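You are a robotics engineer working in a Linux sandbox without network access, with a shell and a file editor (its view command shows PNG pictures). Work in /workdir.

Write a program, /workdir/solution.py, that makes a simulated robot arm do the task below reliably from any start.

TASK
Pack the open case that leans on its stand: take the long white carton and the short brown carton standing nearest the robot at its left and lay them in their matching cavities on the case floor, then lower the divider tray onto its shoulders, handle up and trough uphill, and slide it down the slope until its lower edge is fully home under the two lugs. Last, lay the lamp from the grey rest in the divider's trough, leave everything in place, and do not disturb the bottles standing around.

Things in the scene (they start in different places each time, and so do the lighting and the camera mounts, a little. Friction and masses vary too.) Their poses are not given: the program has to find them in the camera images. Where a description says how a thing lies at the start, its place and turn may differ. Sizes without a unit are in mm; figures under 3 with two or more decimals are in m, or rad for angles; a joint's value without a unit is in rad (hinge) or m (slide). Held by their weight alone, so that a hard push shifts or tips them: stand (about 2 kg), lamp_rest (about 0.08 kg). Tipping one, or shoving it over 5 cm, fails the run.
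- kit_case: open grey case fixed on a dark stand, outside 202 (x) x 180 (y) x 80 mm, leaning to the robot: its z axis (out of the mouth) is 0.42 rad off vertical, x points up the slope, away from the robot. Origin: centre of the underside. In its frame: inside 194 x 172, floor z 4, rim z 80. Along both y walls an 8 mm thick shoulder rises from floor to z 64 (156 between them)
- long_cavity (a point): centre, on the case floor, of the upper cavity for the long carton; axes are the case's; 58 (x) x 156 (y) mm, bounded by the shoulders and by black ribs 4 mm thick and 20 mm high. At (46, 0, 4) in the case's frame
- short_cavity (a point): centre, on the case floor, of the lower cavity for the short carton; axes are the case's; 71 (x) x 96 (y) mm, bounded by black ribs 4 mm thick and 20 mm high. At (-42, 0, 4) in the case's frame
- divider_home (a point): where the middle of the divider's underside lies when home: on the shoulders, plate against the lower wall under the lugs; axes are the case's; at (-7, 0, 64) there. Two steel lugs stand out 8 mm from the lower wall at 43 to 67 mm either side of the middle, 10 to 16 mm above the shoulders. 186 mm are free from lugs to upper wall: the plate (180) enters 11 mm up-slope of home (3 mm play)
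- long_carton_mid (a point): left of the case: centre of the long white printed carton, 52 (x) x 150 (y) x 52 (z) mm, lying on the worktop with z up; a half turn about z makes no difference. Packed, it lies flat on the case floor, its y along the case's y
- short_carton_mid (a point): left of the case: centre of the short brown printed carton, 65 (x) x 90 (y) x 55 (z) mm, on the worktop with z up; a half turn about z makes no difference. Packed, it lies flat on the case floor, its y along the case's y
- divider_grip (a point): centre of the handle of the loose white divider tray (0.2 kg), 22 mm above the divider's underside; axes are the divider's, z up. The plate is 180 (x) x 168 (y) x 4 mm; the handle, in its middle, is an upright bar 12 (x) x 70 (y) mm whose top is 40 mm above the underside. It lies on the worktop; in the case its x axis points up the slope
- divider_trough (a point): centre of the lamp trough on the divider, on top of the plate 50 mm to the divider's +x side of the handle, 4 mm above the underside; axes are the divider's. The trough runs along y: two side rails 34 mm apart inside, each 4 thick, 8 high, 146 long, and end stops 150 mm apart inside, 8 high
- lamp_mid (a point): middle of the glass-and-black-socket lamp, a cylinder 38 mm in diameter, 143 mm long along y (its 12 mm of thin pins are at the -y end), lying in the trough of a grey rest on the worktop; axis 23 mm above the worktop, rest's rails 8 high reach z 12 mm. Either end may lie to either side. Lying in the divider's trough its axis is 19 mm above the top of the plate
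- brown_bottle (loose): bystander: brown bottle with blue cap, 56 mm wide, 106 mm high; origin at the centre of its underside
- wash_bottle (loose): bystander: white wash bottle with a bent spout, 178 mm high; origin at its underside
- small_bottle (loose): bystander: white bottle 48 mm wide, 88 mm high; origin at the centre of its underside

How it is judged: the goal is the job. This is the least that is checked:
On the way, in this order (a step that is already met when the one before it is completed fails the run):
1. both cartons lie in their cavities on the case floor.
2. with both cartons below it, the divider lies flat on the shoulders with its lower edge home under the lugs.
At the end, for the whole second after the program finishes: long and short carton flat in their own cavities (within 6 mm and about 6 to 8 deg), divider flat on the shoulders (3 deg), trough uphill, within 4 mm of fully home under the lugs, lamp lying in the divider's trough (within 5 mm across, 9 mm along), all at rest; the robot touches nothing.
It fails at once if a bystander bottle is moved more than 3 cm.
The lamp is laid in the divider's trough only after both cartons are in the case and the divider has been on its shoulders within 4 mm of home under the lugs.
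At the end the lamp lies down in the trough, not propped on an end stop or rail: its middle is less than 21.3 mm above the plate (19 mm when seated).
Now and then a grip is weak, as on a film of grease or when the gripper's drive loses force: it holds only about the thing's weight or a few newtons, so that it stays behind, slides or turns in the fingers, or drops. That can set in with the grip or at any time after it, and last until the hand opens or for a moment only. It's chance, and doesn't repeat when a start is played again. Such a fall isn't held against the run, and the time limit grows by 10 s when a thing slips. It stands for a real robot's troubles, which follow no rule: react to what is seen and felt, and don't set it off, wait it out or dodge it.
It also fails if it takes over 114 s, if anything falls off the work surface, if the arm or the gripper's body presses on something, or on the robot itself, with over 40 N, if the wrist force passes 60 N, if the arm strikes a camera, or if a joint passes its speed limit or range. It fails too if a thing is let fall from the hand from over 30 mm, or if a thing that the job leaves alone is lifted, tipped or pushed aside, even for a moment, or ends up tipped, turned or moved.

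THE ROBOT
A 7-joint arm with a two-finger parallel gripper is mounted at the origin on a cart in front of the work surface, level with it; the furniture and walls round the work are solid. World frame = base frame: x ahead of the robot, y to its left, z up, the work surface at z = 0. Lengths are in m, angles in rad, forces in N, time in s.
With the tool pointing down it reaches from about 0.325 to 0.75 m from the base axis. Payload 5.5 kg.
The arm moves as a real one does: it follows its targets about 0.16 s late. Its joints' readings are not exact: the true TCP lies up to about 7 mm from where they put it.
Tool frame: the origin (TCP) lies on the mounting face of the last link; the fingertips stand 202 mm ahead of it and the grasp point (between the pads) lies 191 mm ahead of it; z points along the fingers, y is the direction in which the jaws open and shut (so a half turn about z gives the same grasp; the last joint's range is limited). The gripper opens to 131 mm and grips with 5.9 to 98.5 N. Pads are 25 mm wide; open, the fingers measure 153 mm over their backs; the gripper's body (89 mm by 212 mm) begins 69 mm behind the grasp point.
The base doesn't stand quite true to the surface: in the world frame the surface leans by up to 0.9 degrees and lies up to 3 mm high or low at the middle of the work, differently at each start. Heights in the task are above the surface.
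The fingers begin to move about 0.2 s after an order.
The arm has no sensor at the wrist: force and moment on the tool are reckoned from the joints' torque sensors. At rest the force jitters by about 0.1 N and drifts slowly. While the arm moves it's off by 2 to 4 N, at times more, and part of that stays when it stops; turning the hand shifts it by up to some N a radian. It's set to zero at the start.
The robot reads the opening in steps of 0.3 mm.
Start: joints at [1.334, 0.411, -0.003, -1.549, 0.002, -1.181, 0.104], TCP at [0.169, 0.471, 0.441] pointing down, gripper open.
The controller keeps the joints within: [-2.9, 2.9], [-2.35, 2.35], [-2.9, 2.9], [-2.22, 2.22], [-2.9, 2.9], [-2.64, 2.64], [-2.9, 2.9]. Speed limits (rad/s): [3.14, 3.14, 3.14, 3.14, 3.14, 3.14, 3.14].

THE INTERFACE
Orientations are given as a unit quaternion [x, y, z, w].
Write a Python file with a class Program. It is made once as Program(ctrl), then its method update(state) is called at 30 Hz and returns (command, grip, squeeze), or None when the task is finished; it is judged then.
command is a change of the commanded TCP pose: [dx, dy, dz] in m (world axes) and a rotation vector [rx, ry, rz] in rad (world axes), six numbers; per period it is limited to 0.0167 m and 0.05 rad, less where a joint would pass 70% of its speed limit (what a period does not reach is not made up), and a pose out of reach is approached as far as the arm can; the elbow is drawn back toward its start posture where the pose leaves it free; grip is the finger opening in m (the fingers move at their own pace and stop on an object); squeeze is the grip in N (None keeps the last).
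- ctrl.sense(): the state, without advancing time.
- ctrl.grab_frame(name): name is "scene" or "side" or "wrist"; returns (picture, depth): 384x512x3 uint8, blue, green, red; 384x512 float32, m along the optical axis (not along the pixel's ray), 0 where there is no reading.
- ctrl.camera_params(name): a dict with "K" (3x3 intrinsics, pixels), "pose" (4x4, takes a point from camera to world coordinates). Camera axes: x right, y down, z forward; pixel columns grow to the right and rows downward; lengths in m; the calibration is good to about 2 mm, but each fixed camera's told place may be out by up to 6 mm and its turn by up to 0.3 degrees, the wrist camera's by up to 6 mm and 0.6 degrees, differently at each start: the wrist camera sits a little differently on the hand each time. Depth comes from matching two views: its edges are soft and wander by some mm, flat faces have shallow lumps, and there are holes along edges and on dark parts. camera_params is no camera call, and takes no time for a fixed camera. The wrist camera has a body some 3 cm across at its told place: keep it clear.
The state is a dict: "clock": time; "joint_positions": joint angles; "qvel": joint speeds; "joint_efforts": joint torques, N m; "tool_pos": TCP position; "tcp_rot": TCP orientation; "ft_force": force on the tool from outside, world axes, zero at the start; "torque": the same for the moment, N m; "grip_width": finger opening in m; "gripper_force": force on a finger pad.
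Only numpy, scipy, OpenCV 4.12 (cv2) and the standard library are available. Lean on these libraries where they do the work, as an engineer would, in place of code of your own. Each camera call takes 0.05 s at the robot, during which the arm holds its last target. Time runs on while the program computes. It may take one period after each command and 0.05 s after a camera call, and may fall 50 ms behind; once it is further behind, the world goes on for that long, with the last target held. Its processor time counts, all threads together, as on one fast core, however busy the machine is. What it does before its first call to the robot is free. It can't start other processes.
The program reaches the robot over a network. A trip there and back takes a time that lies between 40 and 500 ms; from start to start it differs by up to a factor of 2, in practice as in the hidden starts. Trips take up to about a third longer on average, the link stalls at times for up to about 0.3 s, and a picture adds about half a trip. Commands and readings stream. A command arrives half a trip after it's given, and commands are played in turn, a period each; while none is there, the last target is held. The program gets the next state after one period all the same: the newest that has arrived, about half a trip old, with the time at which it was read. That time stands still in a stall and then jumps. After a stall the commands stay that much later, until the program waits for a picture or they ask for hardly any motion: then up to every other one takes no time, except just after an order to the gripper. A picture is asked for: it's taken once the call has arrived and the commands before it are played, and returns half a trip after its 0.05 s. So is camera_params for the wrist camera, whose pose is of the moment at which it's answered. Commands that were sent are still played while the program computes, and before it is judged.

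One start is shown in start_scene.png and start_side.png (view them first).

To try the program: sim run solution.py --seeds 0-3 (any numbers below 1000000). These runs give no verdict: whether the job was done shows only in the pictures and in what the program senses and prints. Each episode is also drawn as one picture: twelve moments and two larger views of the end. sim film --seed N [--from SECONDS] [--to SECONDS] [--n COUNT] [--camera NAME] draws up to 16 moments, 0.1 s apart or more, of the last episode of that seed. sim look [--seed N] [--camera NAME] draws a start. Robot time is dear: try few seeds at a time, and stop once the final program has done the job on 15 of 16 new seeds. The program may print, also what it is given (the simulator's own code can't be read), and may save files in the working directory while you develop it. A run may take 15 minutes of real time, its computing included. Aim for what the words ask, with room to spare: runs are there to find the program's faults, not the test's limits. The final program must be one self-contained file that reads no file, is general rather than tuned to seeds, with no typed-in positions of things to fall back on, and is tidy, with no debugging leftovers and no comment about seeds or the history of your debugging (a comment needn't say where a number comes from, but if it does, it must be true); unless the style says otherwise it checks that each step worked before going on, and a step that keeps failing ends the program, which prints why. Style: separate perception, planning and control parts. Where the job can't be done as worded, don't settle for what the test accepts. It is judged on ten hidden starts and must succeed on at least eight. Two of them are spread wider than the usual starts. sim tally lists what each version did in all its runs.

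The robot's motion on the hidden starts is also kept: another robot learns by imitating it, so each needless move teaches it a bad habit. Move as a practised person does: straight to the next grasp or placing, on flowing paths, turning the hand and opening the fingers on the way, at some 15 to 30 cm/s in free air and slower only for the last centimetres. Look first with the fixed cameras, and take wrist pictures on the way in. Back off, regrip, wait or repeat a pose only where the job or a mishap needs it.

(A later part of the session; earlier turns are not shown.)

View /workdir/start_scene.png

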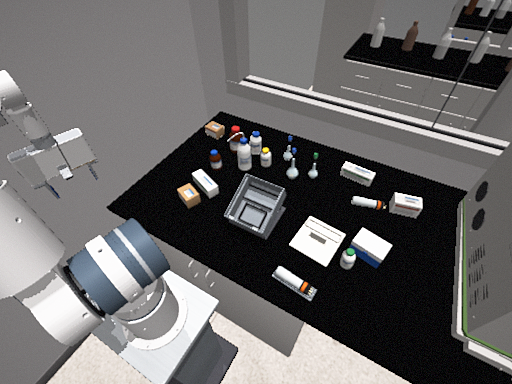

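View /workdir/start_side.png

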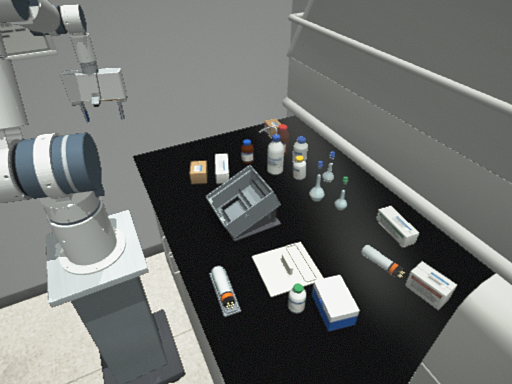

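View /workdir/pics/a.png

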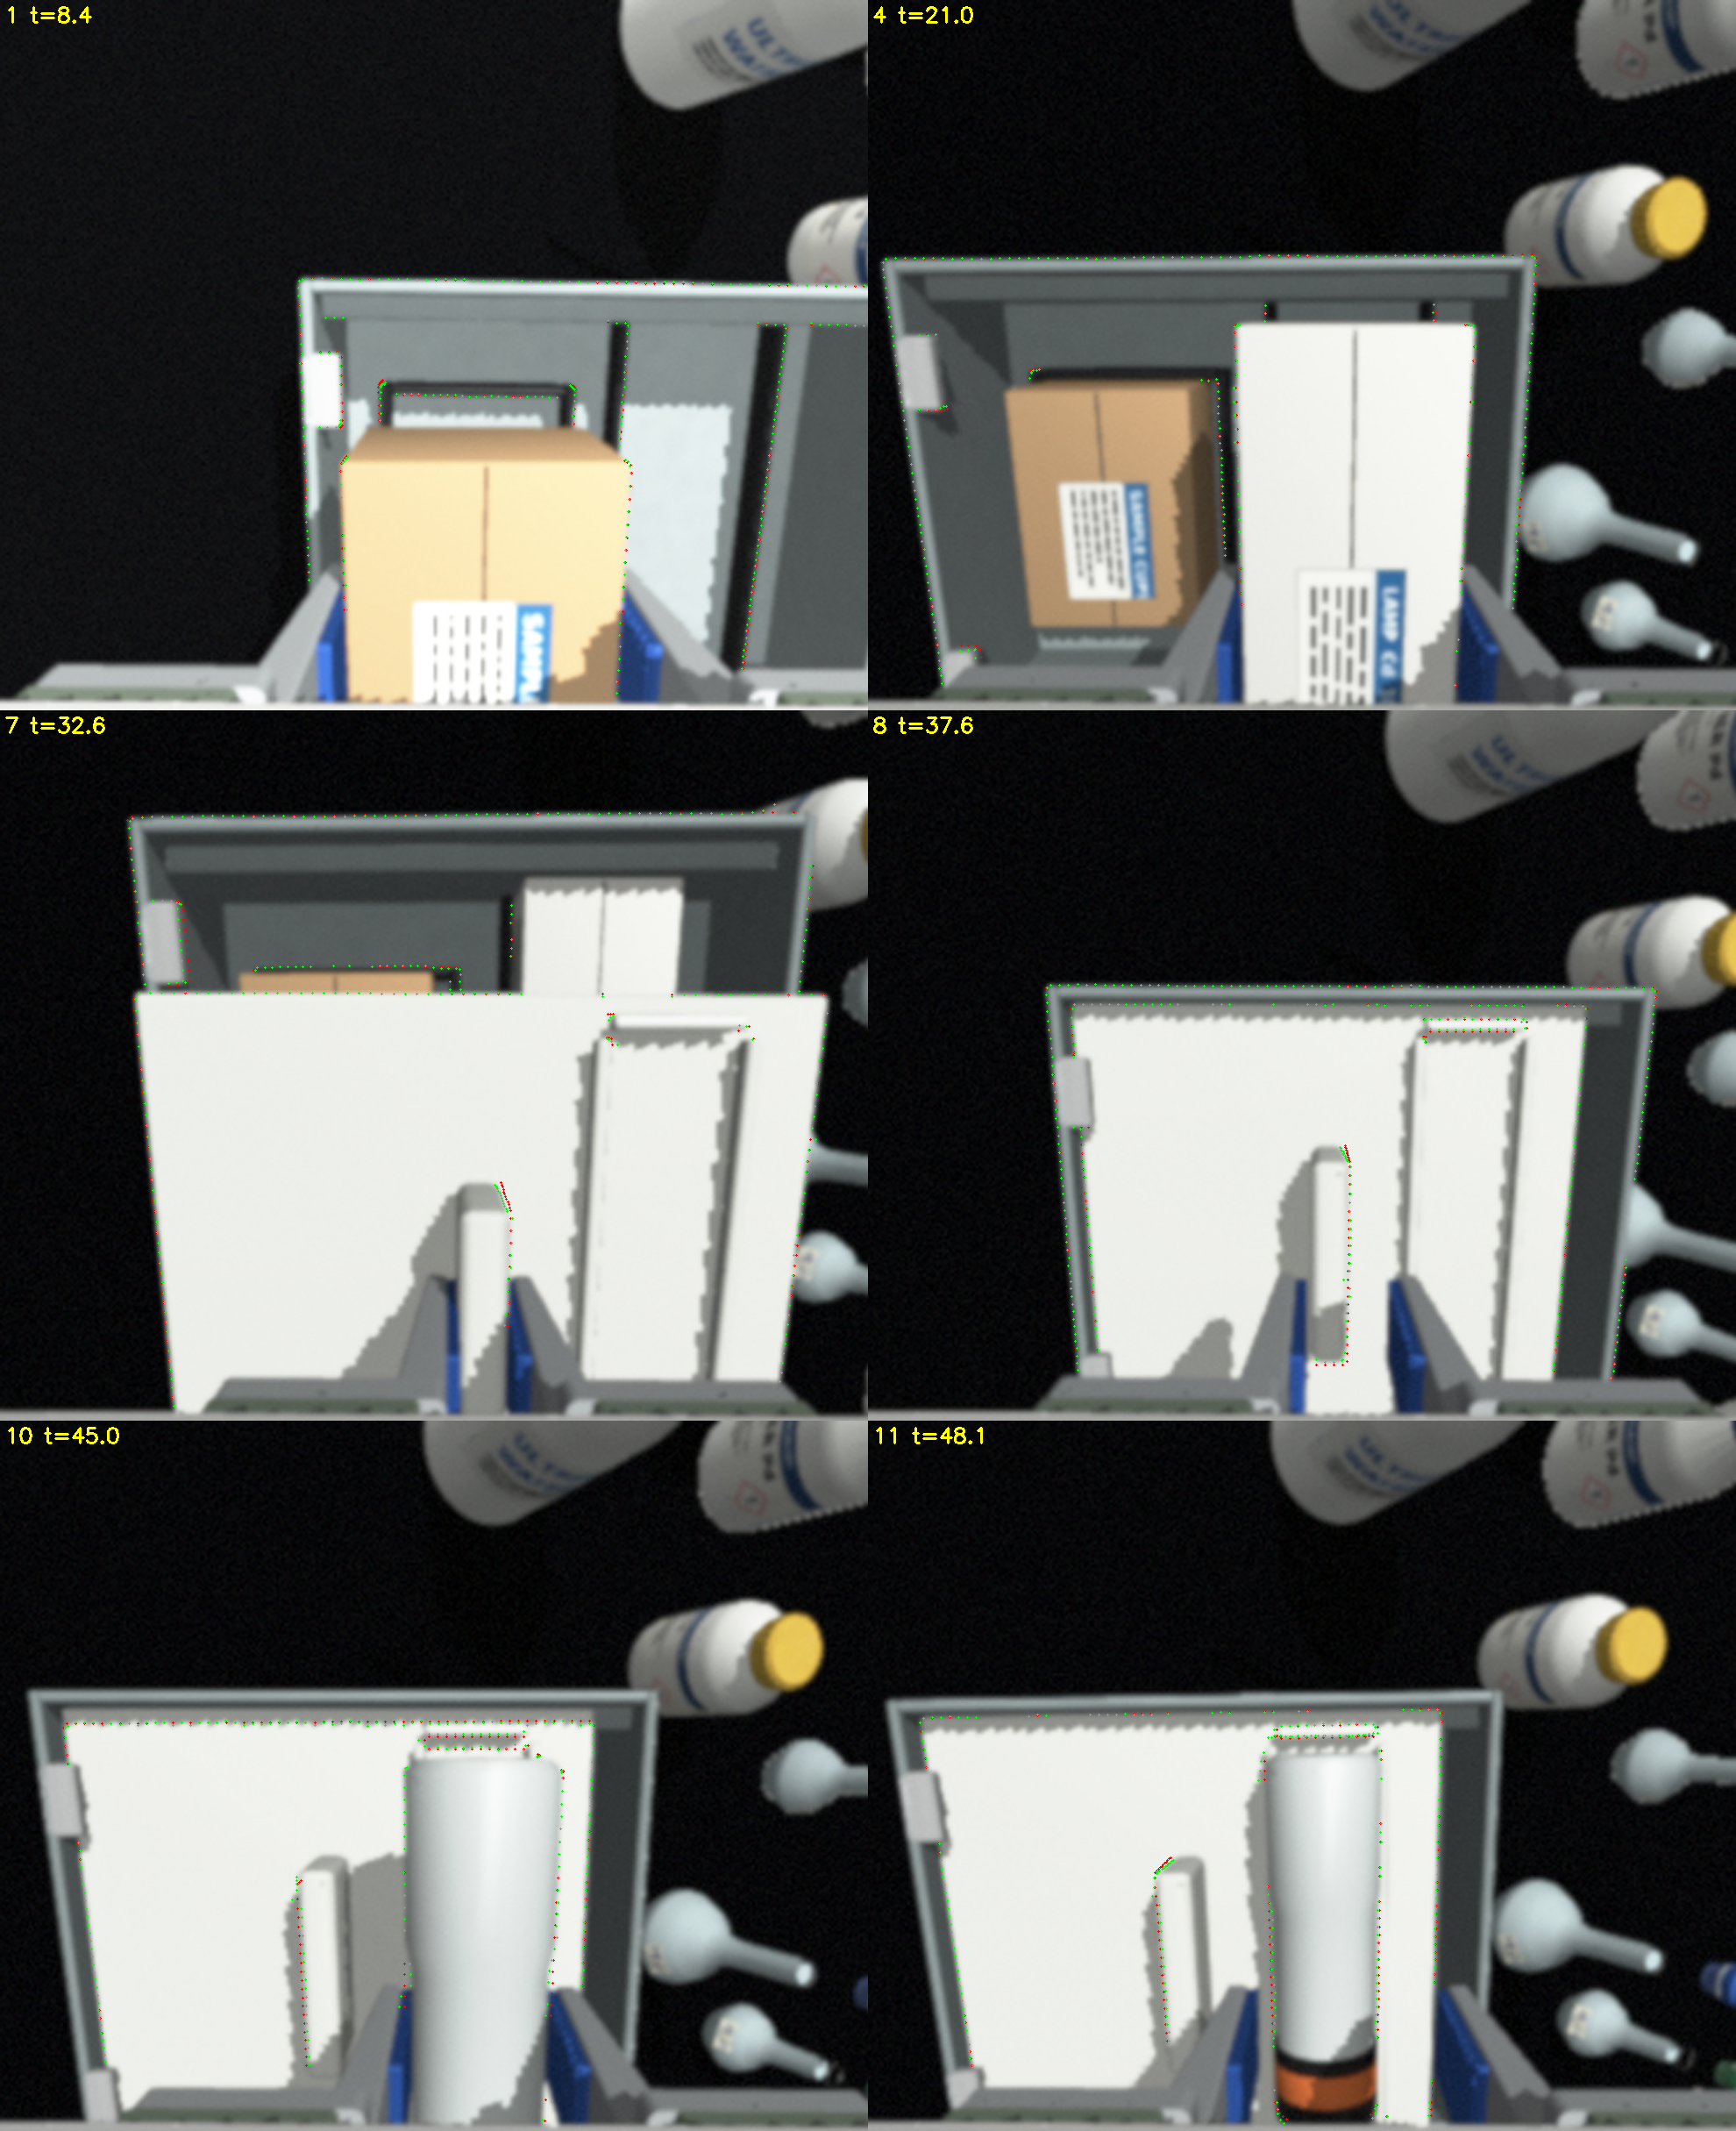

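```bash
cd /workdir; ls -t /tmp/bash_jobs.$UID/ | head -3; ls /tmp/bash_jobs.$UID/$(ls -t /tmp/bash_jobs.$UID/ | sed -n 2p); grep -n -A3 "^LAMP" parts/1_model.py
```

```text
8c1218d68f3a
8c1218d68f3a
191:LAMP = Shape(cylinder(19, (-59.5, 71.5)))                                        # without pins
192-
193:LAMP_BAND = -37 * MM                                                             # orange ring
194-
195-GRASP_POINT = 191 * MM      # ahead of the TCP
196-FINGERTIP = 11 * MM         # ahead of the grasp point
```

```bash
cd /workdir; cat > dev/edit1.py <<'E'
from ed import sub
sub('parts/1_model.py',
("""        \"\"\"The contour seen from the eye: points, outward directions and shades.\"\"\"
        sight = unit(eye - self.edge)
        on = np.sum(sight * self.edge_first, 1) * np.sum(sight * self.edge_second, 1) < 0
""","""        \"\"\"Contours and sharp creases seen from the eye: points, outward directions, shades.\"\"\"
        sight = unit(eye - self.edge)
        fronts = [np.sum(sight * face, axis=1) > 0 for face in (self.edge_first, self.edge_second)]
        crease = (self.edge_shade == 0) & (np.sum(self.edge_first * self.edge_second, axis=1) < 0.5)
        on = (fronts[0] != fronts[1]) | (fronts[0] & crease)
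"""),
("""LAMP = Shape(cylinder(19, (-59.5, 71.5)))                                        # without pins

LAMP_BAND = -37""","""LAMP = Shape(cylinder(19, (-59.5, -28.5)), cylinder(17.7, (-28.5, 21)),          # socket, neck
             cylinder(18.8, (21, 71.5)))                                         # bulb
LAMP_BAND = -41"""))
s=open('parts/1_model.py').read()
s=s[:s.index("@dataclass(eq=False)\nclass Item")]+'''def edge_grasps(across, width, height, slide):
    """Grasps slanting in over a top edge, with which a fallen carton can be turned upright."""
    along = np.cross(Z, across)
    return [Grasp(frame(MM * (height * Z + end * slide * along), side * across, -Z - end * along),
                  width * MM, 3.0) for side, end in itertools.product(SIDES, SIDES)]


def rolls(*angles):
    return tuple(turn(angle * Y) for angle in angles)


@dataclass(eq=False)
class Item:
    name: str
    shape: Shape
    host: str               # the thing it is packed into
    seat: np.ndarray        # its packed pose in the host's frame
    let_go: np.ndarray      # where it is released, in the host's frame
    approach: float         # height over that from which it is aimed
    entry_speed: float
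    tolerance: tuple        # largest accepted error along x, y, z (mm) and in angle
    grasps: list
    aliases: tuple          # turns that leave its shape as it is
    reversible: bool        # a half turn about z makes no difference


TILTS = (0, -0.3, 0.3)
SHORT = Item("short carton", SHORT_CARTON, "case",
             seat=shift(-42 * MM, 0, 31.5 * MM), let_go=shift(-42 * MM, 0, 33.5 * MM),
             approach=95 * MM, entry_speed=0.1, tolerance=(4.5, 4.5, 3.5, 0.09),
             grasps=grasps(X, 65, (11, 21), (0, -15, 15), TILTS)
             + grasps(Y, 90, (11, 21), (0, -15, 15), TILTS, cost=0.5)
             + edge_grasps(X, 65, 10, 27) + edge_grasps(Y, 90, 10, 15),
             aliases=rolls(0, np.pi), reversible=True)
LONG = Item("long carton", LONG_CARTON, "case",
            seat=shift(46 * MM, 0, 30 * MM), let_go=shift(46 * MM, 0, 32 * MM),
            approach=95 * MM, entry_speed=0.1, tolerance=(4.5, 4.5, 3.5, 0.07),
            grasps=grasps(X, 52, (11, 20), (0, -15, 15, -30, 30), TILTS) + edge_grasps(X, 52, 5, 45),
            aliases=rolls(0, np.pi / 2, np.pi, -np.pi / 2), reversible=True)
TRAY = Item("divider", DIVIDER, "case",
            seat=shift(-7 * MM, 0, 64 * MM), let_go=shift(4 * MM, 0, 65.5 * MM),
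            approach=48 * MM, entry_speed=0.035, tolerance=(2.5, 3.5, 2.5, 0.035),
            grasps=grasps(X, 12, (23,), (0,), TILTS), aliases=rolls(0), reversible=False)
BULB = Item("lamp", LAMP, "divider",
            seat=shift(50 * MM, 0, 23 * MM), let_go=shift(49.5 * MM, 0, 24.5 * MM),
            approach=55 * MM, entry_speed=0.08, tolerance=(4, 8, 2.2, 0.04),
            grasps=grasps(X, 36, (3,), (0, -12)) + grasps(X, 36, (7,), (0,), TILTS[1:]),
            aliases=rolls(0, -0.4, 0.4), reversible=True)
ITEMS = (SHORT, LONG, TRAY, BULB)       # in packing order
SHAPES = {"case": CASE, **{item.name: item.shape for item in ITEMS}}

'''
open('parts/1_model.py','w').write(s)

sub('parts/2_perc.py',
("for side in (-2 * MM, reach):","for side in (2 * MM, reach + 1 * MM):"),
("""    best = strength.argmax(axis=1)
    found = (strength.max(axis=1) > 1.5) & (best > 0) & (best < strength.shape[1] - 1)
    return points[found], outward[found], offsets[3:-3][best[found]]
""","""    # A near edge counts for more than a strong one, which may be a shadow's.
    middle, offsets = strength[:, 1:-1], offsets[4:-4]
    peaks = (middle > 1.2) & (middle >= strength[:, :-2]) & (middle >= strength[:, 2:])
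    merit = peaks * np.sqrt(np.abs(middle)) * np.exp(-2 * (offsets / reach) ** 2)
    found = peaks.any(axis=1)
    return points[found], outward[found], offsets[merit.argmax(axis=1)[found]]
"""),
("z = a x + b y + c.","z = a x + b y + c; None if too little is seen."),
("""    if len(points) < 100:
        return np.zeros(3)
""","""    if len(points) < 1000:
        return None
"""),
("axis=1) < 0.09]","axis=1) < 0.08]"),
("frame(middle + ring * axis, -np.sign(ring) * axis, Z - axis[2] * axis)","lying(middle + ring * axis, -np.sign(ring) * axis, Z)"),
("def top_patch(points):","""def lying(middle, axis, up):
    \"\"\"The pose of the lamp along an axis, rolled so that its z is as near up as can be.\"\"\"
    return frame(middle, axis, up - axis * (axis @ up))


def top_patch(points):"""))
s=open('parts/2_perc.py').read()
a=s.index("    def take_in(self, view):")
s=s[:a]+'''    def take_in(self, view):
        """Strip the worktop from a wrist picture and renew the cloud where the picture sees."""
        view.keep(self.over_bench(view.points))
        light = view.colours.min(axis=1) > 90
        plane = fit_worktop(view.points[~light])
        view.worktop = self.worktop = self.worktop if plane is None else plane
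        view.keep((height_over(self.worktop, view.points) > 8 * MM) | light)
        seen_through = view.behind(self.cloud, surely=True) > 4 * MM
        self.cloud = self.sparse(np.vstack([self.cloud[~seen_through], view.standing()[::3]]))

    def note_start(self, name):
        """Keep the close measurement of where an item first lay, as a free place for it."""
        if name in self.unmoved:
            self.starts[name] = self.poses[name]
            self.unmoved.remove(name)

    def forget(self, name):
        """The item has been taken from where it lay."""
        self.cloud = self.without(self.cloud, [name], 8 * MM)
        self.poses[name] = None

    def points_for(self, name, view, margin=2.5 * MM):
        """The picture's points that may belong to the named thing."""
        points = view.points if name == "divider" else view.standing()
        return self.without(points, [other for other in SHAPES if other != name], margin)

    def fit(self, name, guess, view, points):
        """The refined pose and how well the picture agrees with it."""
        pose = guess
        for _ in range(3):
            before, pose = pose, fit_pose(SHAPES[name], pose, [view], points, FINE, contour=True)
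            if np.linalg.norm(pose[:3, 3] - before[:3, 3]) < 14 * MM:
                break
        if name == "lamp":
            pose = lying(pose[:3, 3], pose[:3, 1], guess[:3, 2])
        return pose, agreement(SHAPES[name], pose, view)

    def measure(self, name, view):
        """Refine a pose from a wrist picture; False if the thing is not where it was thought."""
        pose, score = self.fit(name, self.poses[name], view, self.points_for(name, view))
        if score < CONFIRMED:
            return False
        if name == "case":
            motion = pose @ inv(self.poses["case"])
            for item in ITEMS:
                if self.poses[item.name] is not None and self.in_case(self.poses[item.name]):
                    self.poses[item.name] = motion @ self.poses[item.name]
        self.poses[name] = pose
        return True

    def strays(self, name, view, margin):
        """The largest clusters in reach that no known thing and no fixed clutter accounts for."""
        points = self.points_for(name, view, margin)
        points = thinned(points[in_work_area(points)], 8000)
        points = points[np.isinf(self.fixtures.query(points, distance_upper_bound=12 * MM)[0])]
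        return sorted(clusters(points, 1.5 * CELL, least=40), key=len, reverse=True)[:3]

    def sighting(self, item, view):
        """Where a fixed camera shows something of the item's colour that was not there before."""
        view.worktop = self.worktop
        coloured = (is_brown if item is SHORT else is_white)(view.colours)
        view.keep(coloured & self.over_bench(view.points))
        return [cluster.mean(axis=0) for cluster in self.strays(item.name, view, 20 * MM)[:1]]

    def search(self, item, view):
        """Find an item anywhere in a wrist picture, however it lies."""
        orange = view.points[is_orange(view.colours)]
        points = self.points_for(item.name, view)
        best, most = None, 0
        for cluster in self.strays(item.name, view, 5 * MM):
            for guess in resting_guesses(item, cluster, orange):
                pose, score = self.fit(item.name, guess, view, points)
                share = explained(item.shape, pose, cluster, 3 * MM).mean()
                sunk = height_over(view.worktop, apply(pose, item.shape.edge)).min() < -5 * MM
                if score >= CONFIRMED and share > 0.5 and not sunk and score * share > most:
                    best, most = pose, score * share
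            if best is not None:
                self.poses[item.name] = (lying(best[:3, 3], best[:3, 1], self.up_from(best))
                                         if item is BULB else best)
                return True
        return False

    def locate(self, item, view):
        return self.measure(item.name, view) or self.search(item, view)

    def measure_held(self, item, hand, grasp, view):
        """The grasp as it really is, allowing for a slide or a turn between the pads."""
        points = self.points_for(item.name, view)
        for tilt, sag in ((0, 0), (0, 14), (-0.4, 6), (0.4, 6), (-0.8, 6), (0.8, 6)):
            guess = hand @ turn(tilt * Y) @ shift(z=sag * MM) @ inv(grasp.hand)
            pose, score = self.fit(item.name, guess, view, points)
            actual = inv(pose) @ hand
            centred = abs((actual[:3, 3] - grasp.hand[:3, 3]) @ grasp.hand[:3, 1]) < 4 * MM
            if score >= CONFIRMED and centred and actual[:3, 1] @ grasp.hand[:3, 1] > 0.99:
                self.cloud = self.cloud[~explained(item.shape, pose, self.cloud, 8 * MM)]
                view.keep(~explained(item.shape, pose, view.points, 5 * MM))
                return Grasp(actual, grasp.width, grasp.cost)
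        return None

    def seat_error(self, item):
        """Offset from its seat along the host's axes (mm), and the angle it is out by."""
        pose = inv(self.poses[item.host] @ item.seat) @ self.poses[item.name]
        if item is BULB:
            angle = np.arccos(min(1.0, abs(pose[1, 1])))
        else:
            angle = min(angle_between(turn(half * np.pi * Z), pose @ alias)
                        for alias in item.aliases for half in range(1 + item.reversible))
        return np.r_[pose[:3, 3] / MM, angle]

    def divider_on_shoulders(self):
        error = self.seat_error(TRAY)
        return abs(error[0]) < 18 and np.all(np.abs(error[1:]) <= TRAY.tolerance[1:])
'''
open('parts/2_perc.py','w').write(s)

s=open('parts/3_plan.py').read()
a=s.index("def placing_pose");b=s.index("def skyline")
s=s[:a]+'''def hand_for(item, pose, grasp, near):
    """The least turned hand pose in reach that brings a held item to a pose."""
    options = [pose @ turn(half * np.pi * Z) @ grasp.hand for half in range(1 + item.reversible)]
    options.sort(key=lambda hand: np.linalg.norm(hand_rotation(near, hand)))
    return next((hand for hand in options if reachable(hand)), options[0])


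def placing_pose(item, grasp, scene, near):
    """The hand pose for letting go in the case; None if the hand does not fit with this grasp."""
    host = scene.poses[item.host]
    hand = hand_for(item, host @ item.let_go, grasp, near)
    outline = np.vstack([hand_points(grasp.width), hand_points(grasp.width + 2 * RELEASE_GAP)])
    for extra in (0, 2 * MM, 4 * MM, 6 * MM):
        higher = raised(hand, extra * host[:3, 2])
        room = min(SHAPES[name].outside(apply(inv(scene.poses[name]) @ higher, outline)).min()
                   for name in {"case", item.host})
        if room > 1.5 * MM and hand[:3, 2] @ host[:3, 2] < -0.8:
            return higher
    return None


def parking_pose(item, grasp, scene, near):
    """The hand pose that puts a held item down upright where it lay at the start."""
    hand = hand_for(item, scene.starts[item.name], grasp, near)
    lowest = height_over(scene.worktop, apply(hand, hand_points(grasp.width))).min()
    return raised(hand, max(2 * MM, 15 * MM - lowest) * Z)


def crowding(hand, opening, up, obstacles):
    """A cost that grows as obstacles come near the hand on its way down to a grasp."""
    room = np.array([5, 5, 14, 14]) * MM
    cost = 0.0
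    for height in (0, 0.04):
        distances = distance_to_hand(apply(inv(raised(hand, height * up)), obstacles), opening)
        cost += np.sum(np.maximum(1 - distances / room, 0) ** 2)
    return 0.25 * cost


@dataclass
class Pick:
    grasp: Grasp
    pose: np.ndarray        # of the item
    opening: float
    up: np.ndarray          # the way in and out, along the pads

    @property
    def hand(self):
        return self.pose @ self.grasp.hand


def choose_pick(item, scene, current):
    """The plainest grasp that is clear, in reach and fit for placing; None if all are blocked."""
    found = scene.poses[item.name]
    up = scene.up_from(found)
    obstacles = np.vstack([scene.without(scene.cloud, [item.name], 8 * MM),
                           apply(scene.poses["case"], CASE.skin[CASE.skin[:, 2] > 0.05][::3])])
    obstacles = obstacles[np.linalg.norm(obstacles[:, :2] - found[:2, 3], axis=1) < 0.22]
    options = []
    for alias, grasp in itertools.product(item.aliases, item.grasps):
        hand = found @ alias @ grasp.hand
        slant, jaws = np.arccos(np.clip(-hand[:3, 2] @ up, -1, 1)), hand[:3, 1]
        if slant < 0.9:
            cost = grasp.cost + 0.5 * slant + 0.4 * np.linalg.norm(hand_rotation(current, hand))
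            along_pads = unit(up - jaws * (jaws @ up))
            options += [(cost + extra, Pick(grasp, found @ alias, grasp.width + 2 * gap, along_pads))
                        for gap, extra in ((12 * MM, 0.0), (5 * MM, 0.25))]
    best, least = None, 25.0
    for cost, pick in sorted(options, key=lambda option: option[0]):
        if cost >= least:
            break
        hand = pick.hand
        if height_over(scene.worktop, apply(hand, hand_points(pick.opening))).min() < 3 * MM:
            continue
        cost += crowding(hand, pick.opening, pick.up, obstacles)
        if cost < least:
            goal = placing_pose(item, pick.grasp, scene, hand)
            if goal is None:
                cost, goal = cost + 3, parking_pose(item, pick.grasp, scene, hand)
            cost += 6 * (not reachable(hand)) + 4 * (not reachable(goal))
        if cost < least:
            best, least = pick, cost
    return best


def lookout_pose(place, scene, current):
    """A hand pose from which the wrist camera has a clear, wide view round a place."""
    height = max(0.2, skyline(scene)(place[None])[0] + 0.11)
    radius = np.hypot(*place[:2])
    spot = place[:2] * np.clip(radius, 0.36, 0.68) / radius
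    options = [frame([*spot, height], turn(yaw * Z)[:3, :3] @ current[:3, 1], -Z) @ shift(x=-0.04)
               for yaw in (0, -0.6, 0.6)]
    return next((hand for hand in options if reachable(hand)), options[0])


'''+s[b:]
s=s.replace(" if len(crest) else lift\n","\n")
open('parts/3_plan.py','w').write(s)
E
PYTHONPATH=dev python3 dev/edit1.py && cat parts/[1-4]*.py > solution.py && python3 dev/refit.py 640_-60 640_-37; python3 dev/show.py re640_-37 1,4,7,8,10,11
```

View /workdir/pics/a.png

```text
0 short carton 0.99 vs guess [  3.5 -11.1   1.8] [  0.2 -14.5  25.3] vs old [ 0. -0. -0.] [ 0.1 -0.2  0.1]
1 short carton 0.98 vs guess [-0.   1.1 -0. ] [4.4 2.9 1.1] vs old [-0.2 -0.9 -0. ] [0.3 2.2 5.1]
1 case 0.99 vs guess [-0.9  6.1  1. ] [ 1.  12.2  2.6] vs old [-0.  -0.2  0.1] [-1.8  0.3 -0.1]
2 case 1.0 vs guess [-3.4  1.2  0.5] [-0.9  6.9  1. ] vs old [-0.  0.  0.] [ 0.1  0.2 -0.1]
2 short carton 1.0 vs guess [ 5.1 -3.4  0.8] [ 0.1 -1.8  9.4] vs old [-0. -0.  0.] [2.6 0.8 0. ]
3 long carton 0.99 vs guess [  0.3 -11.8   0.3] [  3.2 -12.8  27.5] vs old [-0. -0.  0.] [0. 0. 0.]
4 long carton 1.0 vs guess [0.4 1.1 0.2] [ 2.2 -6.9 -4.6] vs old [-0.1 -0.1  0.2] [5.2 0.7 0.3]
4 case 0.99 vs guess [ 4.3  1.2 -0.1] [ -7.9 -15.7   2. ] vs old [ 0.1 -0.2  0.3] [-7.4 -1.5  0.5]
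5 case 1.0 vs guess [-4.4 -0.5  0. ] [-1.9  8.3 -1. ] vs old [ 0.  -0.1  0.1] [-3.9 -0.9 -0.2]
5 long carton 1.0 vs guess [ 6.8 -0.5  0.4] [-0.  -8.1 -2.8] vs old [-0.  -0.3  0. ] [ 2.   0.3 -0.2]
6 divider 1.0 vs guess [0.8 6.4 1.4] [-1.6 10.1  5.7] vs old [0.2 0.  0.1] [-0.3  2.3  0.8]
7 divider 0.99 vs guess [-0.  -1.5 -2.6] [-1.3  3.2  0.1] vs old [ 0.2 -0.1  0.1] [ 0.2  1.2 -1.3]
7 case 0.98 vs guess [ 4.9 -1.5 -0.4] [ 4.2 -4.2 -0.6] vs old [-0.  0. -0.] [ 0.1  0.1 -0.1]
8 case 0.97 vs guess [-3.4  1.4  0.1] [-0.6  5.   0.4] vs old [ 0.  -0.1  0. ] [-1.6 -0.1 -0. ]
8 divider 0.99 vs guess [-3.   1.6  0.7] [-0.1  0.4 -0.1] vs old [ 0.2 -0.2  0.1] [ 0.6  0.1 -2.2]
9 lamp 1.0 vs guess [7.4 5.3 0.2] [  8.1  -0.1 -23.6] vs old [-0.1  0.1  0.7] [-3.5  0.1 -2. ]
10 lamp 0.96 vs guess [-0.4  3.4 -2.8] [-10.5   0.   -1.7] vs old [0.2 6.  1.2] [-22.9   0.1   5.5]
10 divider 0.99 vs guess [ 2.1 -1.7  0.2] [-2.6 -2.1 -2.6] vs old [-0.1 -0.3  0.1] [ 0.5 -3.1 -2. ]
11 divider 0.99 vs guess [-3.4  1.9 -0. ] [6.3 0.7 0.7] vs old [-0.3 -0.3  0.1] [ 0.6 -4.1  1. ]
11 lamp 0.98 vs guess [-5.4  3.3 -0.5] [10.3 -0.  -0.9] vs old [-0.4 -0.5  0.8] [-5.4 -0.  -2.7]
0 short carton 1.0 vs guess [ 5.2  7.2 -2.6] [ 16.2  -8.2 -70.9] vs old [-0.   0.2  0. ] [-0.6  0.2 -0.6]
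1 short carton 1.0 vs guess [ 0.4 -1.2  0.2] [-6.9 -1.3 -5.3] vs old [ 0.2  0.7 -0. ] [-1.  -2.1  3.6]
1 case 0.99 vs guess [ 3.6 -2.5 -2.8] [  8.8  -5.4 -16.1] vs old [-0. -0.  0.] [-0.5  0.1 -0.2]
2 case 0.99 vs guess [-5.3 -1.2  1.2] [-2.3  9.4  0.1] vs old [-0.1 -0.2  0.1] [-1.8  1.1  0.1]
2 short carton 0.99 vs guess [-6.   1.7  1.2] [-2.   2.2  4.9] vs old [0. 0. 0.] [-5.5 -0.8 -0.7]
3 long carton 0.99 vs guess [-3.7 -7.3 -0.7] [-15.7   3.9  15.1] vs old [ 0. -0.  0.] [0. 0. 0.]
4 long carton 0.97 vs guess [-0.3  1.2 -1.3] [ 1.  -4.1 -0.3] vs old [-0.1 -0.3 -0. ] [ 0.2 -2.3  1.6]
4 case 0.99 vs guess [ 5.9  3.4 -2. ] [  4.5 -16.3   3.2] vs old [-0. -0. -0.] [0.  1.1 0.4]
5 case 0.98 vs guess [-5.9 -1.7  0.9] [-4.  15.3 -0.4] vs old [-0. -0.  0.] [-0.6  0.4  0.3]
5 long carton 1.0 vs guess [ 7.  -0.6  0.7] [ 0.1 -9.8 -2.1] vs old [-0.  -3.8  0. ] [-1.7  1.1  0.8]
6 divider 1.0 vs guess [ 3.8 -2.1  0.1] [ 8.9 -7.8  2.8] vs old [ 0.3  0.4 -0. ] [-0.8  6.8 -0.8]
7 divider 0.98 vs guess [ 0.5 -0.2 -0.4] [ 3.2 -0.7 -6.1] vs old [ 0.2 -0.1 -0. ] [ 1.1  2.9 -1.3]
7 case 0.97 vs guess [ 5.   1.4 -1.4] [12.3 -9.7  0.5] vs old [ 0.1  1.1 -1. ] [14.3 -0.7  0.1]
8 case 0.95 vs guess [-3.5 -0.5 -0.5] [ 3.8  6.1 -1.6] vs old [-0.  -0.1  0. ] [-0.5  0.4 -0. ]
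8 divider 1.0 vs guess [-3.   0.1 -0.3] [ 6.4  7.6 -0.2] vs old [ 0.2  0.3 -0. ] [ 1.3  3.9 -1.5]
9 lamp 1.0 vs guess [ 8.7  0.2 -2.4] [17.  -0.  -0.6] vs old [-0.7 -0.2  0.6] [-5.6  0.   5.1]
10 lamp 0.96 vs guess [0.1 1.3 0.8] [-3.6  0.  -6.5] vs old [0.3 4.9 1.2] [-20.9   0.2   6.8]
10 divider 0.99 vs guess [ 3.8  1.3 -0.9] [ 3.4 -1.3  3.3] vs old [ 1.6  2.5 -0.4] [ 3.5 10.6 31.3]
11 divider 1.0 vs guess [-1.7  1.5  0.4] [ 1.1 16.8 28.5] vs old [-0.1 -0.   0.1] [ 0.3 -2.1 -1.8]
11 lamp 0.99 vs guess [-3.7  2.2 -0.3] [11.2  0.1 24.5] vs old [-0.  -4.6  0.9] [-2.8 -0.1 -1.1]
```

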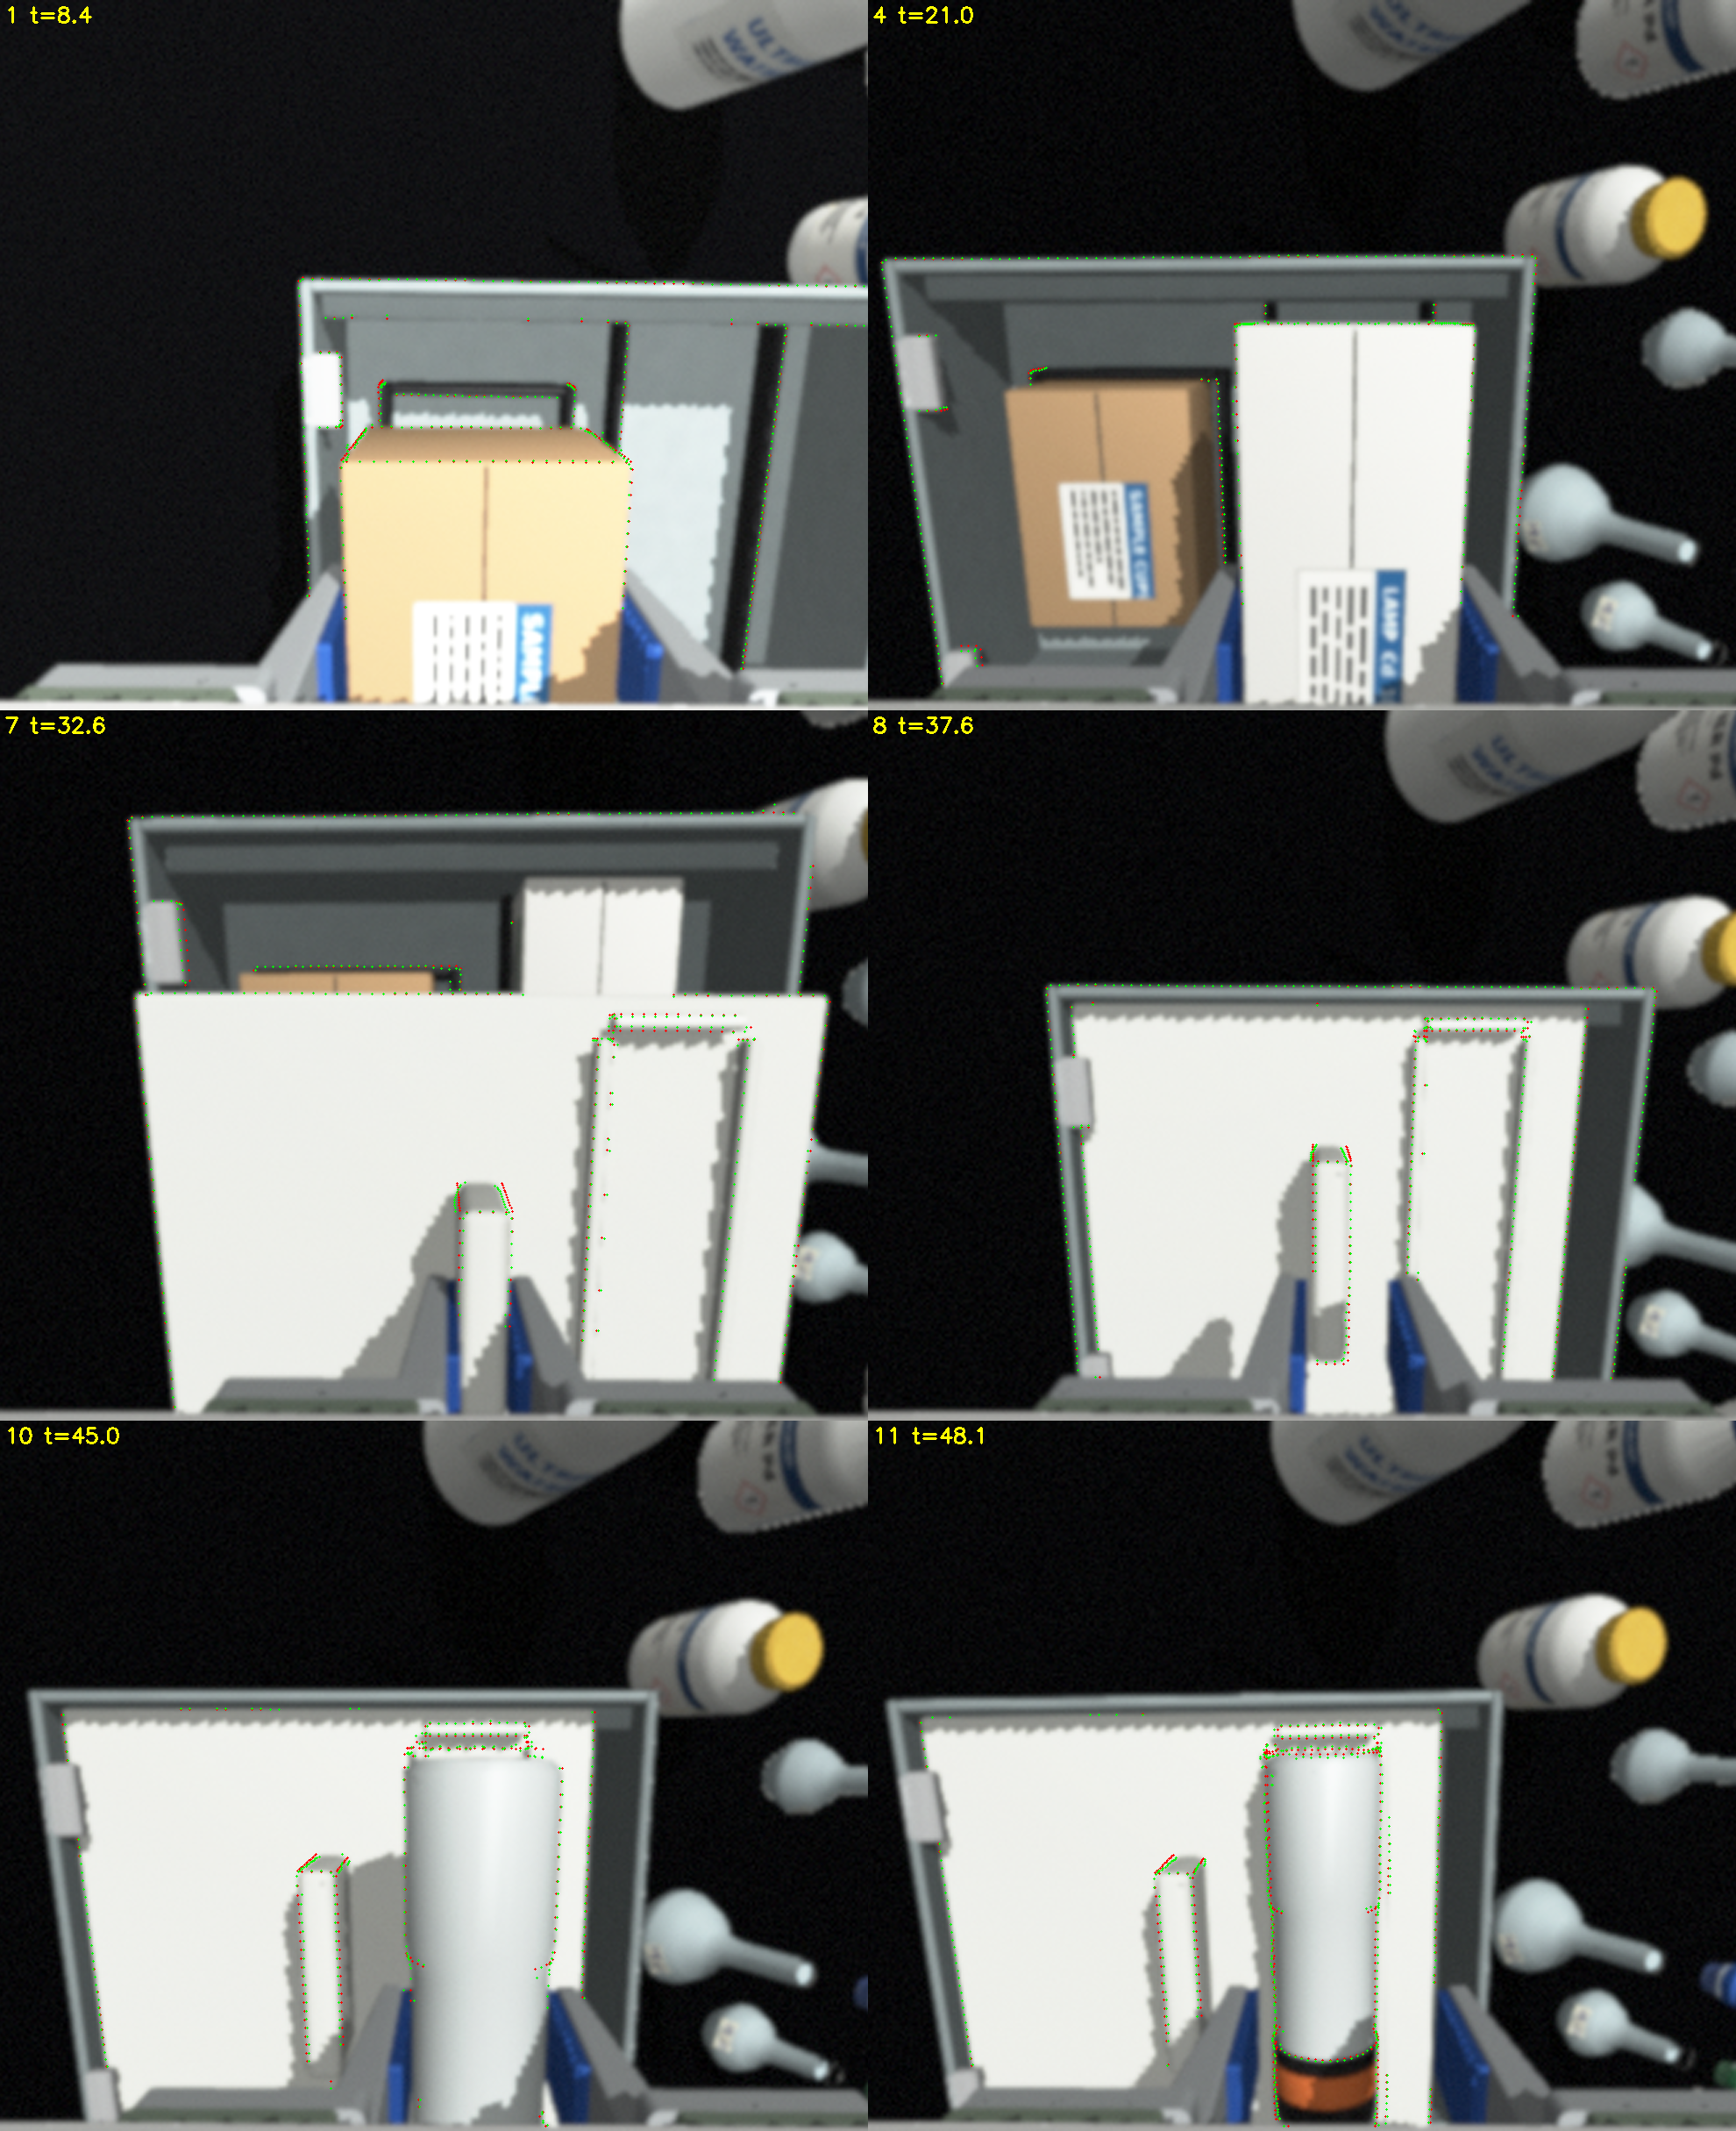

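```bash
cd /workdir; cat > dev/t8.py <<'E'
import pickle,sys
exec(open('solution.py').read())
np.set_printoptions(precision=0,suppress=True,linewidth=220)
ys=np.arange(62,80.)
print(ys)
for tag in ['re640_-60','re640_-37']:
  R=pickle.load(open(f'data/run_{tag}.pkl','rb'))
  for j,n,g,p,s in R['fits']:
    if (n,j) in(('lamp',9),('lamp',10),('lamp',11),('long carton',4),('long carton',3)):
        v=View(*R['views'][j][:4]);top=SHAPES[n].high[2]
        sg=np.sign(apply(inv(p),v.eye)[1])
        q=p.copy()
        if j==10: q=p@shift(y=(inv(p)@g)[1,3])
        pts=apply(q,np.array([[(x,sg*y*MM,top) for y in ys] for x in (-.004,-.002,0,.002,.004)]))
        print(tag,n,j,'eye',apply(inv(q),v.eye)*1000,'\n  d',np.nanmean(v.behind(pts),0)*1000,'\n  c',v.tones_at(pts).mean((0,2)))
E
python3 dev/t8.py 2>/dev/null
```

```text
[62. 63. 64. 65. 66. 67. 68. 69. 70. 71. 72. 73. 74. 75. 76. 77. 78. 79.]
re640_-60 long carton 3 eye [  5. -60. 286.] 
  d [ 0.  0.  0. -1.  0.  0. -0. -0. -1.  0. -0.  1.  9. 42. 50. 50. 50. 49.] 
  c [255. 255. 255. 255. 255. 255. 255. 255. 255. 255. 255. 255. 254. 225. 131. 100.  97.  96.]
re640_-60 long carton 4 eye [   5. -135.  153.] 
  d [-0. -0. -1. -0. -0. -1. -0. -1. -0.  0.  0. -1. -0.  1.  2.  6.  8. 10.] 
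  c [223. 223. 223. 223. 222. 222. 222. 223. 223. 223. 222. 223. 229. 228. 222. 220. 219. 219.]
re640_-60 lamp 9 eye [-13.  68. 279.] 
  d [ 1.  0. -0.  1.  0.  0.  1.  1.  3. 12. 32. 37. 32. 30. 29. 31. 34. 37.] 
  c [159. 160. 160. 160. 160. 159. 159. 158. 154. 138. 113.  99.  94.  96. 100. 101.  98.  86.]
re640_-60 lamp 10 eye [ -4.  71. 178.] 
  d [ 0.  1.  0.  1.  1.  1.  1.  1.  2. 16. 87. 82. 80. 80. 87. 87. 88. 90.] 
  c [198. 198. 200. 211. 219. 220. 232. 243. 244. 248. 253. 248. 251. 248. 231. 249. 249. 188.]
re640_-60 lamp 11 eye [  2.  76. 237.] 
  d [ 1.  1.  1.  0.  1.  0.  1.  1.  4. 17. 32. 36. 32. 30. 30. 32. 36. 36.] 
  c [158. 159. 158. 158. 158. 159. 157. 157. 156. 153. 156. 156. 149. 164. 193. 195. 187. 213.]
re640_-37 long carton 3 eye [ 10. -72. 288.] 
  d [ 0.  0.  0. -0. -0.  0.  0. -0.  0.  0.  0. -0. 10. 42. 49. 50. 50. 50.] 
  c [255. 255. 255. 255. 255. 255. 255. 255. 255. 255. 255. 254. 242. 160.  62.  18.  14.  16.]
re640_-37 long carton 4 eye [ 10. -75. 185.] 
  d [  0.  -0.  -1.  -0.  -0.  -0.  -0.   0.  -0.   0.   0.   0.   1.  15. 139. 143. 142. 141.] 
  c [231. 231. 233. 234. 234. 233. 233. 233. 234. 233. 234. 237. 237. 181. 101.  94.  94.  88.]
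re640_-37 lamp 9 eye [-17.  79. 281.] 
  d [ 0.  0.  1.  1.  0.  1.  0.  1.  3.  9. 32. 36. 36. 31. 29. 29. 30. 36.] 
  c [252. 252. 252. 253. 253. 253. 253. 252. 249. 232. 176. 124. 116. 146. 186. 203. 197. 186.]
re640_-37 lamp 10 eye [ -9.  74. 175.] 
  d [ 0.  1.  1.  0.  1.  0.  1.  2.  3. 33. 92. 91. 92. 89. 84. 84. 86. 91.] 
  c [241. 241. 242. 242. 242. 243. 242. 239. 233. 228. 237. 197. 151. 144. 200. 243. 213. 154.]
re640_-37 lamp 11 eye [ -3.  81. 238.] 
  d [ 0.  1.  0.  1.  1.  1.  1.  2.  4. 10. 24. 37. 37. 37. 34. 30. 30. 30.] 
  c [240. 241. 241. 241. 241. 241. 241. 239. 232. 209. 198. 193. 163. 145. 153. 201. 239. 237.]
```

```bash
cd /workdir; PYTHONPATH=dev python3 - <<'E'
s=open('parts/2_perc.py').read()
a=s.index("def match_outline");b=s.index("def fit_pose")
s=s[:a]+'''def depth_steps(behind, offsets):
    """For each profile across a contour, where its depth falls away; NaN if it does not."""
    drop = behind[:, -1:]
    before = np.mean(behind < drop / 2, axis=1)
    holes = np.mean(np.isnan(behind), axis=1)
    clean = (behind[:, 0] < 2 * MM) & (drop[:, 0] > 15 * MM) & (holes < 0.35)
    return np.where(clean, offsets[0] + np.ptp(offsets) * (before + holes / 2), np.nan)


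def match_outline(shape, pose, view, reach):
    """Contour points, their outward directions, and how far out the picture shows an edge.

    Colour edges are the sharper, but may be a shadow's, so the one nearest the depth step is
    taken, or failing a step the one nearest the contour, or failing a colour edge the step.
    """
    points, outward, shade = shape.outline(apply(inv(pose), view.eye))
    clear = np.ones(len(points), bool)
    for side in (2 * MM, reach + 1 * MM):
        clear &= ~(view.behind(apply(pose, points + side * outward)) < -10 * MM)
    points, outward, shade = points[clear], outward[clear], shade[clear]
    if len(points) == 0:
        return points, outward, np.zeros(0)
    offsets = np.arange(-reach - 1 * MM, reach + 1.1 * MM, 0.25 * MM)
    profiles = apply(pose, points[:, None] + offsets[:, None] * outward[:, None])
    steps = depth_steps(view.behind(profiles[:, ::2]), offsets[::2])
    slope = ndimage.gaussian_filter1d(view.tones_at(profiles), 2, axis=1, order=1, mode="nearest")
    strength = np.where(shade[:, None] == 0, np.abs(slope).mean(axis=2),
                        -shade[:, None] * slope.mean(axis=2))
    peaks = (strength > 1.2) & (strength == ndimage.maximum_filter1d(strength, 3, axis=1))
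    apart = np.where(np.isnan(steps[:, None]), offsets / reach, (offsets - steps[:, None]) / (1.5 * MM))
    merit = (peaks & (np.abs(apart) < 1)) * np.sqrt(np.abs(strength)) * np.exp(-2 * apart ** 2)
    edges = np.where(merit.max(axis=1) > 0, offsets[merit.argmax(axis=1)], steps)
    found = np.isfinite(edges)
    return points[found], outward[found], edges[found]


'''+s[b:]
open('parts/2_perc.py','w').write(s)
E
cat parts/[1-4]*.py > solution.py && python3 dev/refit.py 640_-60 640_-37
```

```text
0 short carton 0.99 vs guess [  3.5 -11.1   1.8] [  0.4 -14.8  24.8] vs old [ 0. -0.  0.] [ 0.3 -0.6 -0.3]
1 short carton 0.98 vs guess [-0.   1.1  0. ] [5.3 2.1 1.8] vs old [-0.2 -0.9 -0. ] [1.2 1.4 5.9]
1 case 0.99 vs guess [-0.9  6.1  1. ] [ 1.  12.2  2.7] vs old [-0.  -0.2  0.1] [-1.8  0.3  0. ]
2 case 1.0 vs guess [-3.4  1.2  0.6] [-1.2  7.5  1.1] vs old [-0. -0.  0.] [-0.3  0.8  0.1]
2 short carton 1.0 vs guess [ 5.1 -3.5  0.8] [ 0.5 -1.4  9.5] vs old [-0.  -0.1  0. ] [3.  1.3 0.1]
3 long carton 0.99 vs guess [  0.3 -11.7   0.3] [  3.1 -12.7  27.2] vs old [ 0.  0. -0.] [-0.1  0.2 -0.3]
4 long carton 1.0 vs guess [0.4 1.1 0.2] [ 2.1 -5.1 -4.3] vs old [-0.1 -0.1  0.2] [5.  2.5 0.5]
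4 case 1.0 vs guess [ 4.2  1.2 -0.4] [ -0.5 -14.4   1.7] vs old [-0.1 -0.1 -0. ] [ 0.  -0.2  0.3]
5 case 1.0 vs guess [-4.4 -0.4  0. ] [ 1.8  7.5 -1.2] vs old [-0.  -0.1  0.1] [-0.1 -1.7 -0.4]
5 long carton 1.0 vs guess [ 6.9 -0.5  0.4] [-0.1 -7.4 -2.7] vs old [ 0.1 -0.3 -0. ] [ 2.   1.1 -0.1]
6 divider 1.0 vs guess [0.8 6.5 1.4] [-2.1  9.4  5.6] vs old [0.2 0.1 0.1] [-0.7  1.6  0.7]
7 divider 0.98 vs guess [-0.  -1.4 -2.6] [-1.6  3.2  0. ] vs old [ 0.2 -0.1  0.1] [-0.1  1.2 -1.3]
7 case 0.98 vs guess [ 4.9 -1.4 -0.5] [ 4.3 -4.5 -0.7] vs old [-0.   0.  -0.1] [ 0.2 -0.2 -0.3]
8 case 0.97 vs guess [-3.5  1.5 -0. ] [0.7 5.5 0.3] vs old [-0.  -0.  -0.1] [-0.3  0.3 -0.2]
8 divider 0.99 vs guess [-3.   1.6  0.7] [-0.1  0.7 -0.4] vs old [ 0.2 -0.2  0.1] [ 0.5  0.4 -2.5]
9 lamp 1.0 vs guess [7.4 5.3 0.2] [  7.5  -0.1 -23.8] vs old [-0.   0.1  0.7] [-4.1  0.1 -2.3]
10 lamp 0.99 vs guess [-0.4 -0.3 -2.9] [-8.3  0.  -2.7] vs old [0.2 2.3 1.2] [-20.7   0.1   4.5]
10 divider 0.99 vs guess [ 2.3 -1.8  0. ] [-1.5  3.4 -3.1] vs old [ 0.1 -0.4 -0.1] [ 1.5  2.5 -2.5]
11 divider 1.0 vs guess [-3.3  1.9 -0.2] [ 6.7  3.2 -0.1] vs old [-0.2 -0.3 -0.1] [ 0.9 -1.6  0.1]
11 lamp 1.0 vs guess [-5.3  3.  -0.5] [10.  -0.  -0.5] vs old [-0.3 -0.8  0.8] [-5.7 -0.  -2.3]
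0 short carton 1.0 vs guess [ 5.2  7.2 -2.6] [ 16.2  -9.  -71.3] vs old [0.  0.2 0. ] [-0.7 -0.6 -1. ]
1 short carton 1.0 vs guess [ 0.4 -1.2  0.2] [-6.9 -0.8 -5.7] vs old [ 0.2  0.8 -0. ] [-0.9 -1.6  3.2]
1 case 1.0 vs guess [ 3.6 -2.6 -2.8] [  8.5  -5.5 -15.7] vs old [ 0.  -0.1  0. ] [-0.7  0.   0.2]
2 case 0.99 vs guess [-5.3 -1.1  1.1] [-2.   9.3  0. ] vs old [-0.  -0.1  0.1] [-1.5  1.   0. ]
2 short carton 0.99 vs guess [-6.   1.7  1.2] [-2.6  2.2  4.7] vs old [-0.   0.1  0. ] [-6.1 -0.8 -0.9]
3 long carton 0.99 vs guess [-3.8 -7.4 -0.7] [-15.6   4.1  13. ] vs old [-0.1 -0.  -0. ] [ 0.1  0.2 -2.1]
4 long carton 0.97 vs guess [-0.3  1.2 -1.3] [ 1.  -4.2 -0.3] vs old [-0.1 -0.3 -0. ] [ 0.2 -2.4  1.5]
4 case 0.98 vs guess [ 5.9  3.4 -1.9] [  4.  -16.4   3.3] vs old [-0.  -0.1  0.1] [-0.5  1.   0.4]
5 case 0.98 vs guess [-5.9 -1.8  0.9] [-4.  15.1 -0.4] vs old [-0. -0.  0.] [-0.6  0.1  0.2]
5 long carton 1.0 vs guess [7.  3.1 0.7] [  1.8 -10.4  -3. ] vs old [ 0.  -0.1  0. ] [-0.   0.5 -0. ]
6 divider 0.99 vs guess [ 3.8 -2.4  0.1] [ 8.9 -8.2  2.5] vs old [ 0.3  0.2 -0. ] [-0.7  6.4 -1. ]
7 divider 0.98 vs guess [ 0.5 -0.2 -0.4] [ 3.1 -1.6 -6. ] vs old [ 0.2 -0.1  0. ] [ 1.   2.  -1.2]
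7 case 0.98 vs guess [ 5.   1.3 -1.3] [ 11.4 -10.9   0. ] vs old [ 0.1  1.  -1. ] [13.5 -1.9 -0.4]
8 case 0.96 vs guess [-3.6 -0.5 -0.6] [ 4.5  6.5 -1.6] vs old [-0.1  0.  -0.1] [ 0.1  0.8 -0. ]
8 divider 1.0 vs guess [-3.   0.2 -0.3] [ 6.1  7.2 -0.6] vs old [ 0.2  0.4 -0. ] [ 1.   3.5 -1.9]
9 lamp 1.0 vs guess [ 9.3  0.1 -2.3] [17.4 -0.  -5.5] vs old [-0.1 -0.2  0.7] [-5.3  0.   0.2]
10 lamp 0.98 vs guess [ 0.  -1.   0.9] [-7.6  0.  -7.4] vs old [0.3 2.6 1.4] [-24.9   0.3   5.9]
10 divider 0.99 vs guess [ 4.   1.5 -1.1] [4.4 5.1 3.6] vs old [ 1.8  2.7 -0.6] [ 4.5 17.1 31.7]
11 divider 1.0 vs guess [-1.7  1.5  0.4] [ 0.8 17.7 29.4] vs old [-0.1 -0.   0.1] [ 0.  -1.3 -0.8]
11 lamp 1.0 vs guess [-3.7  1.7 -0.4] [11.5  0.1 26.1] vs old [ 0.  -5.1  0.8] [-2.5 -0.1  0.5]
```

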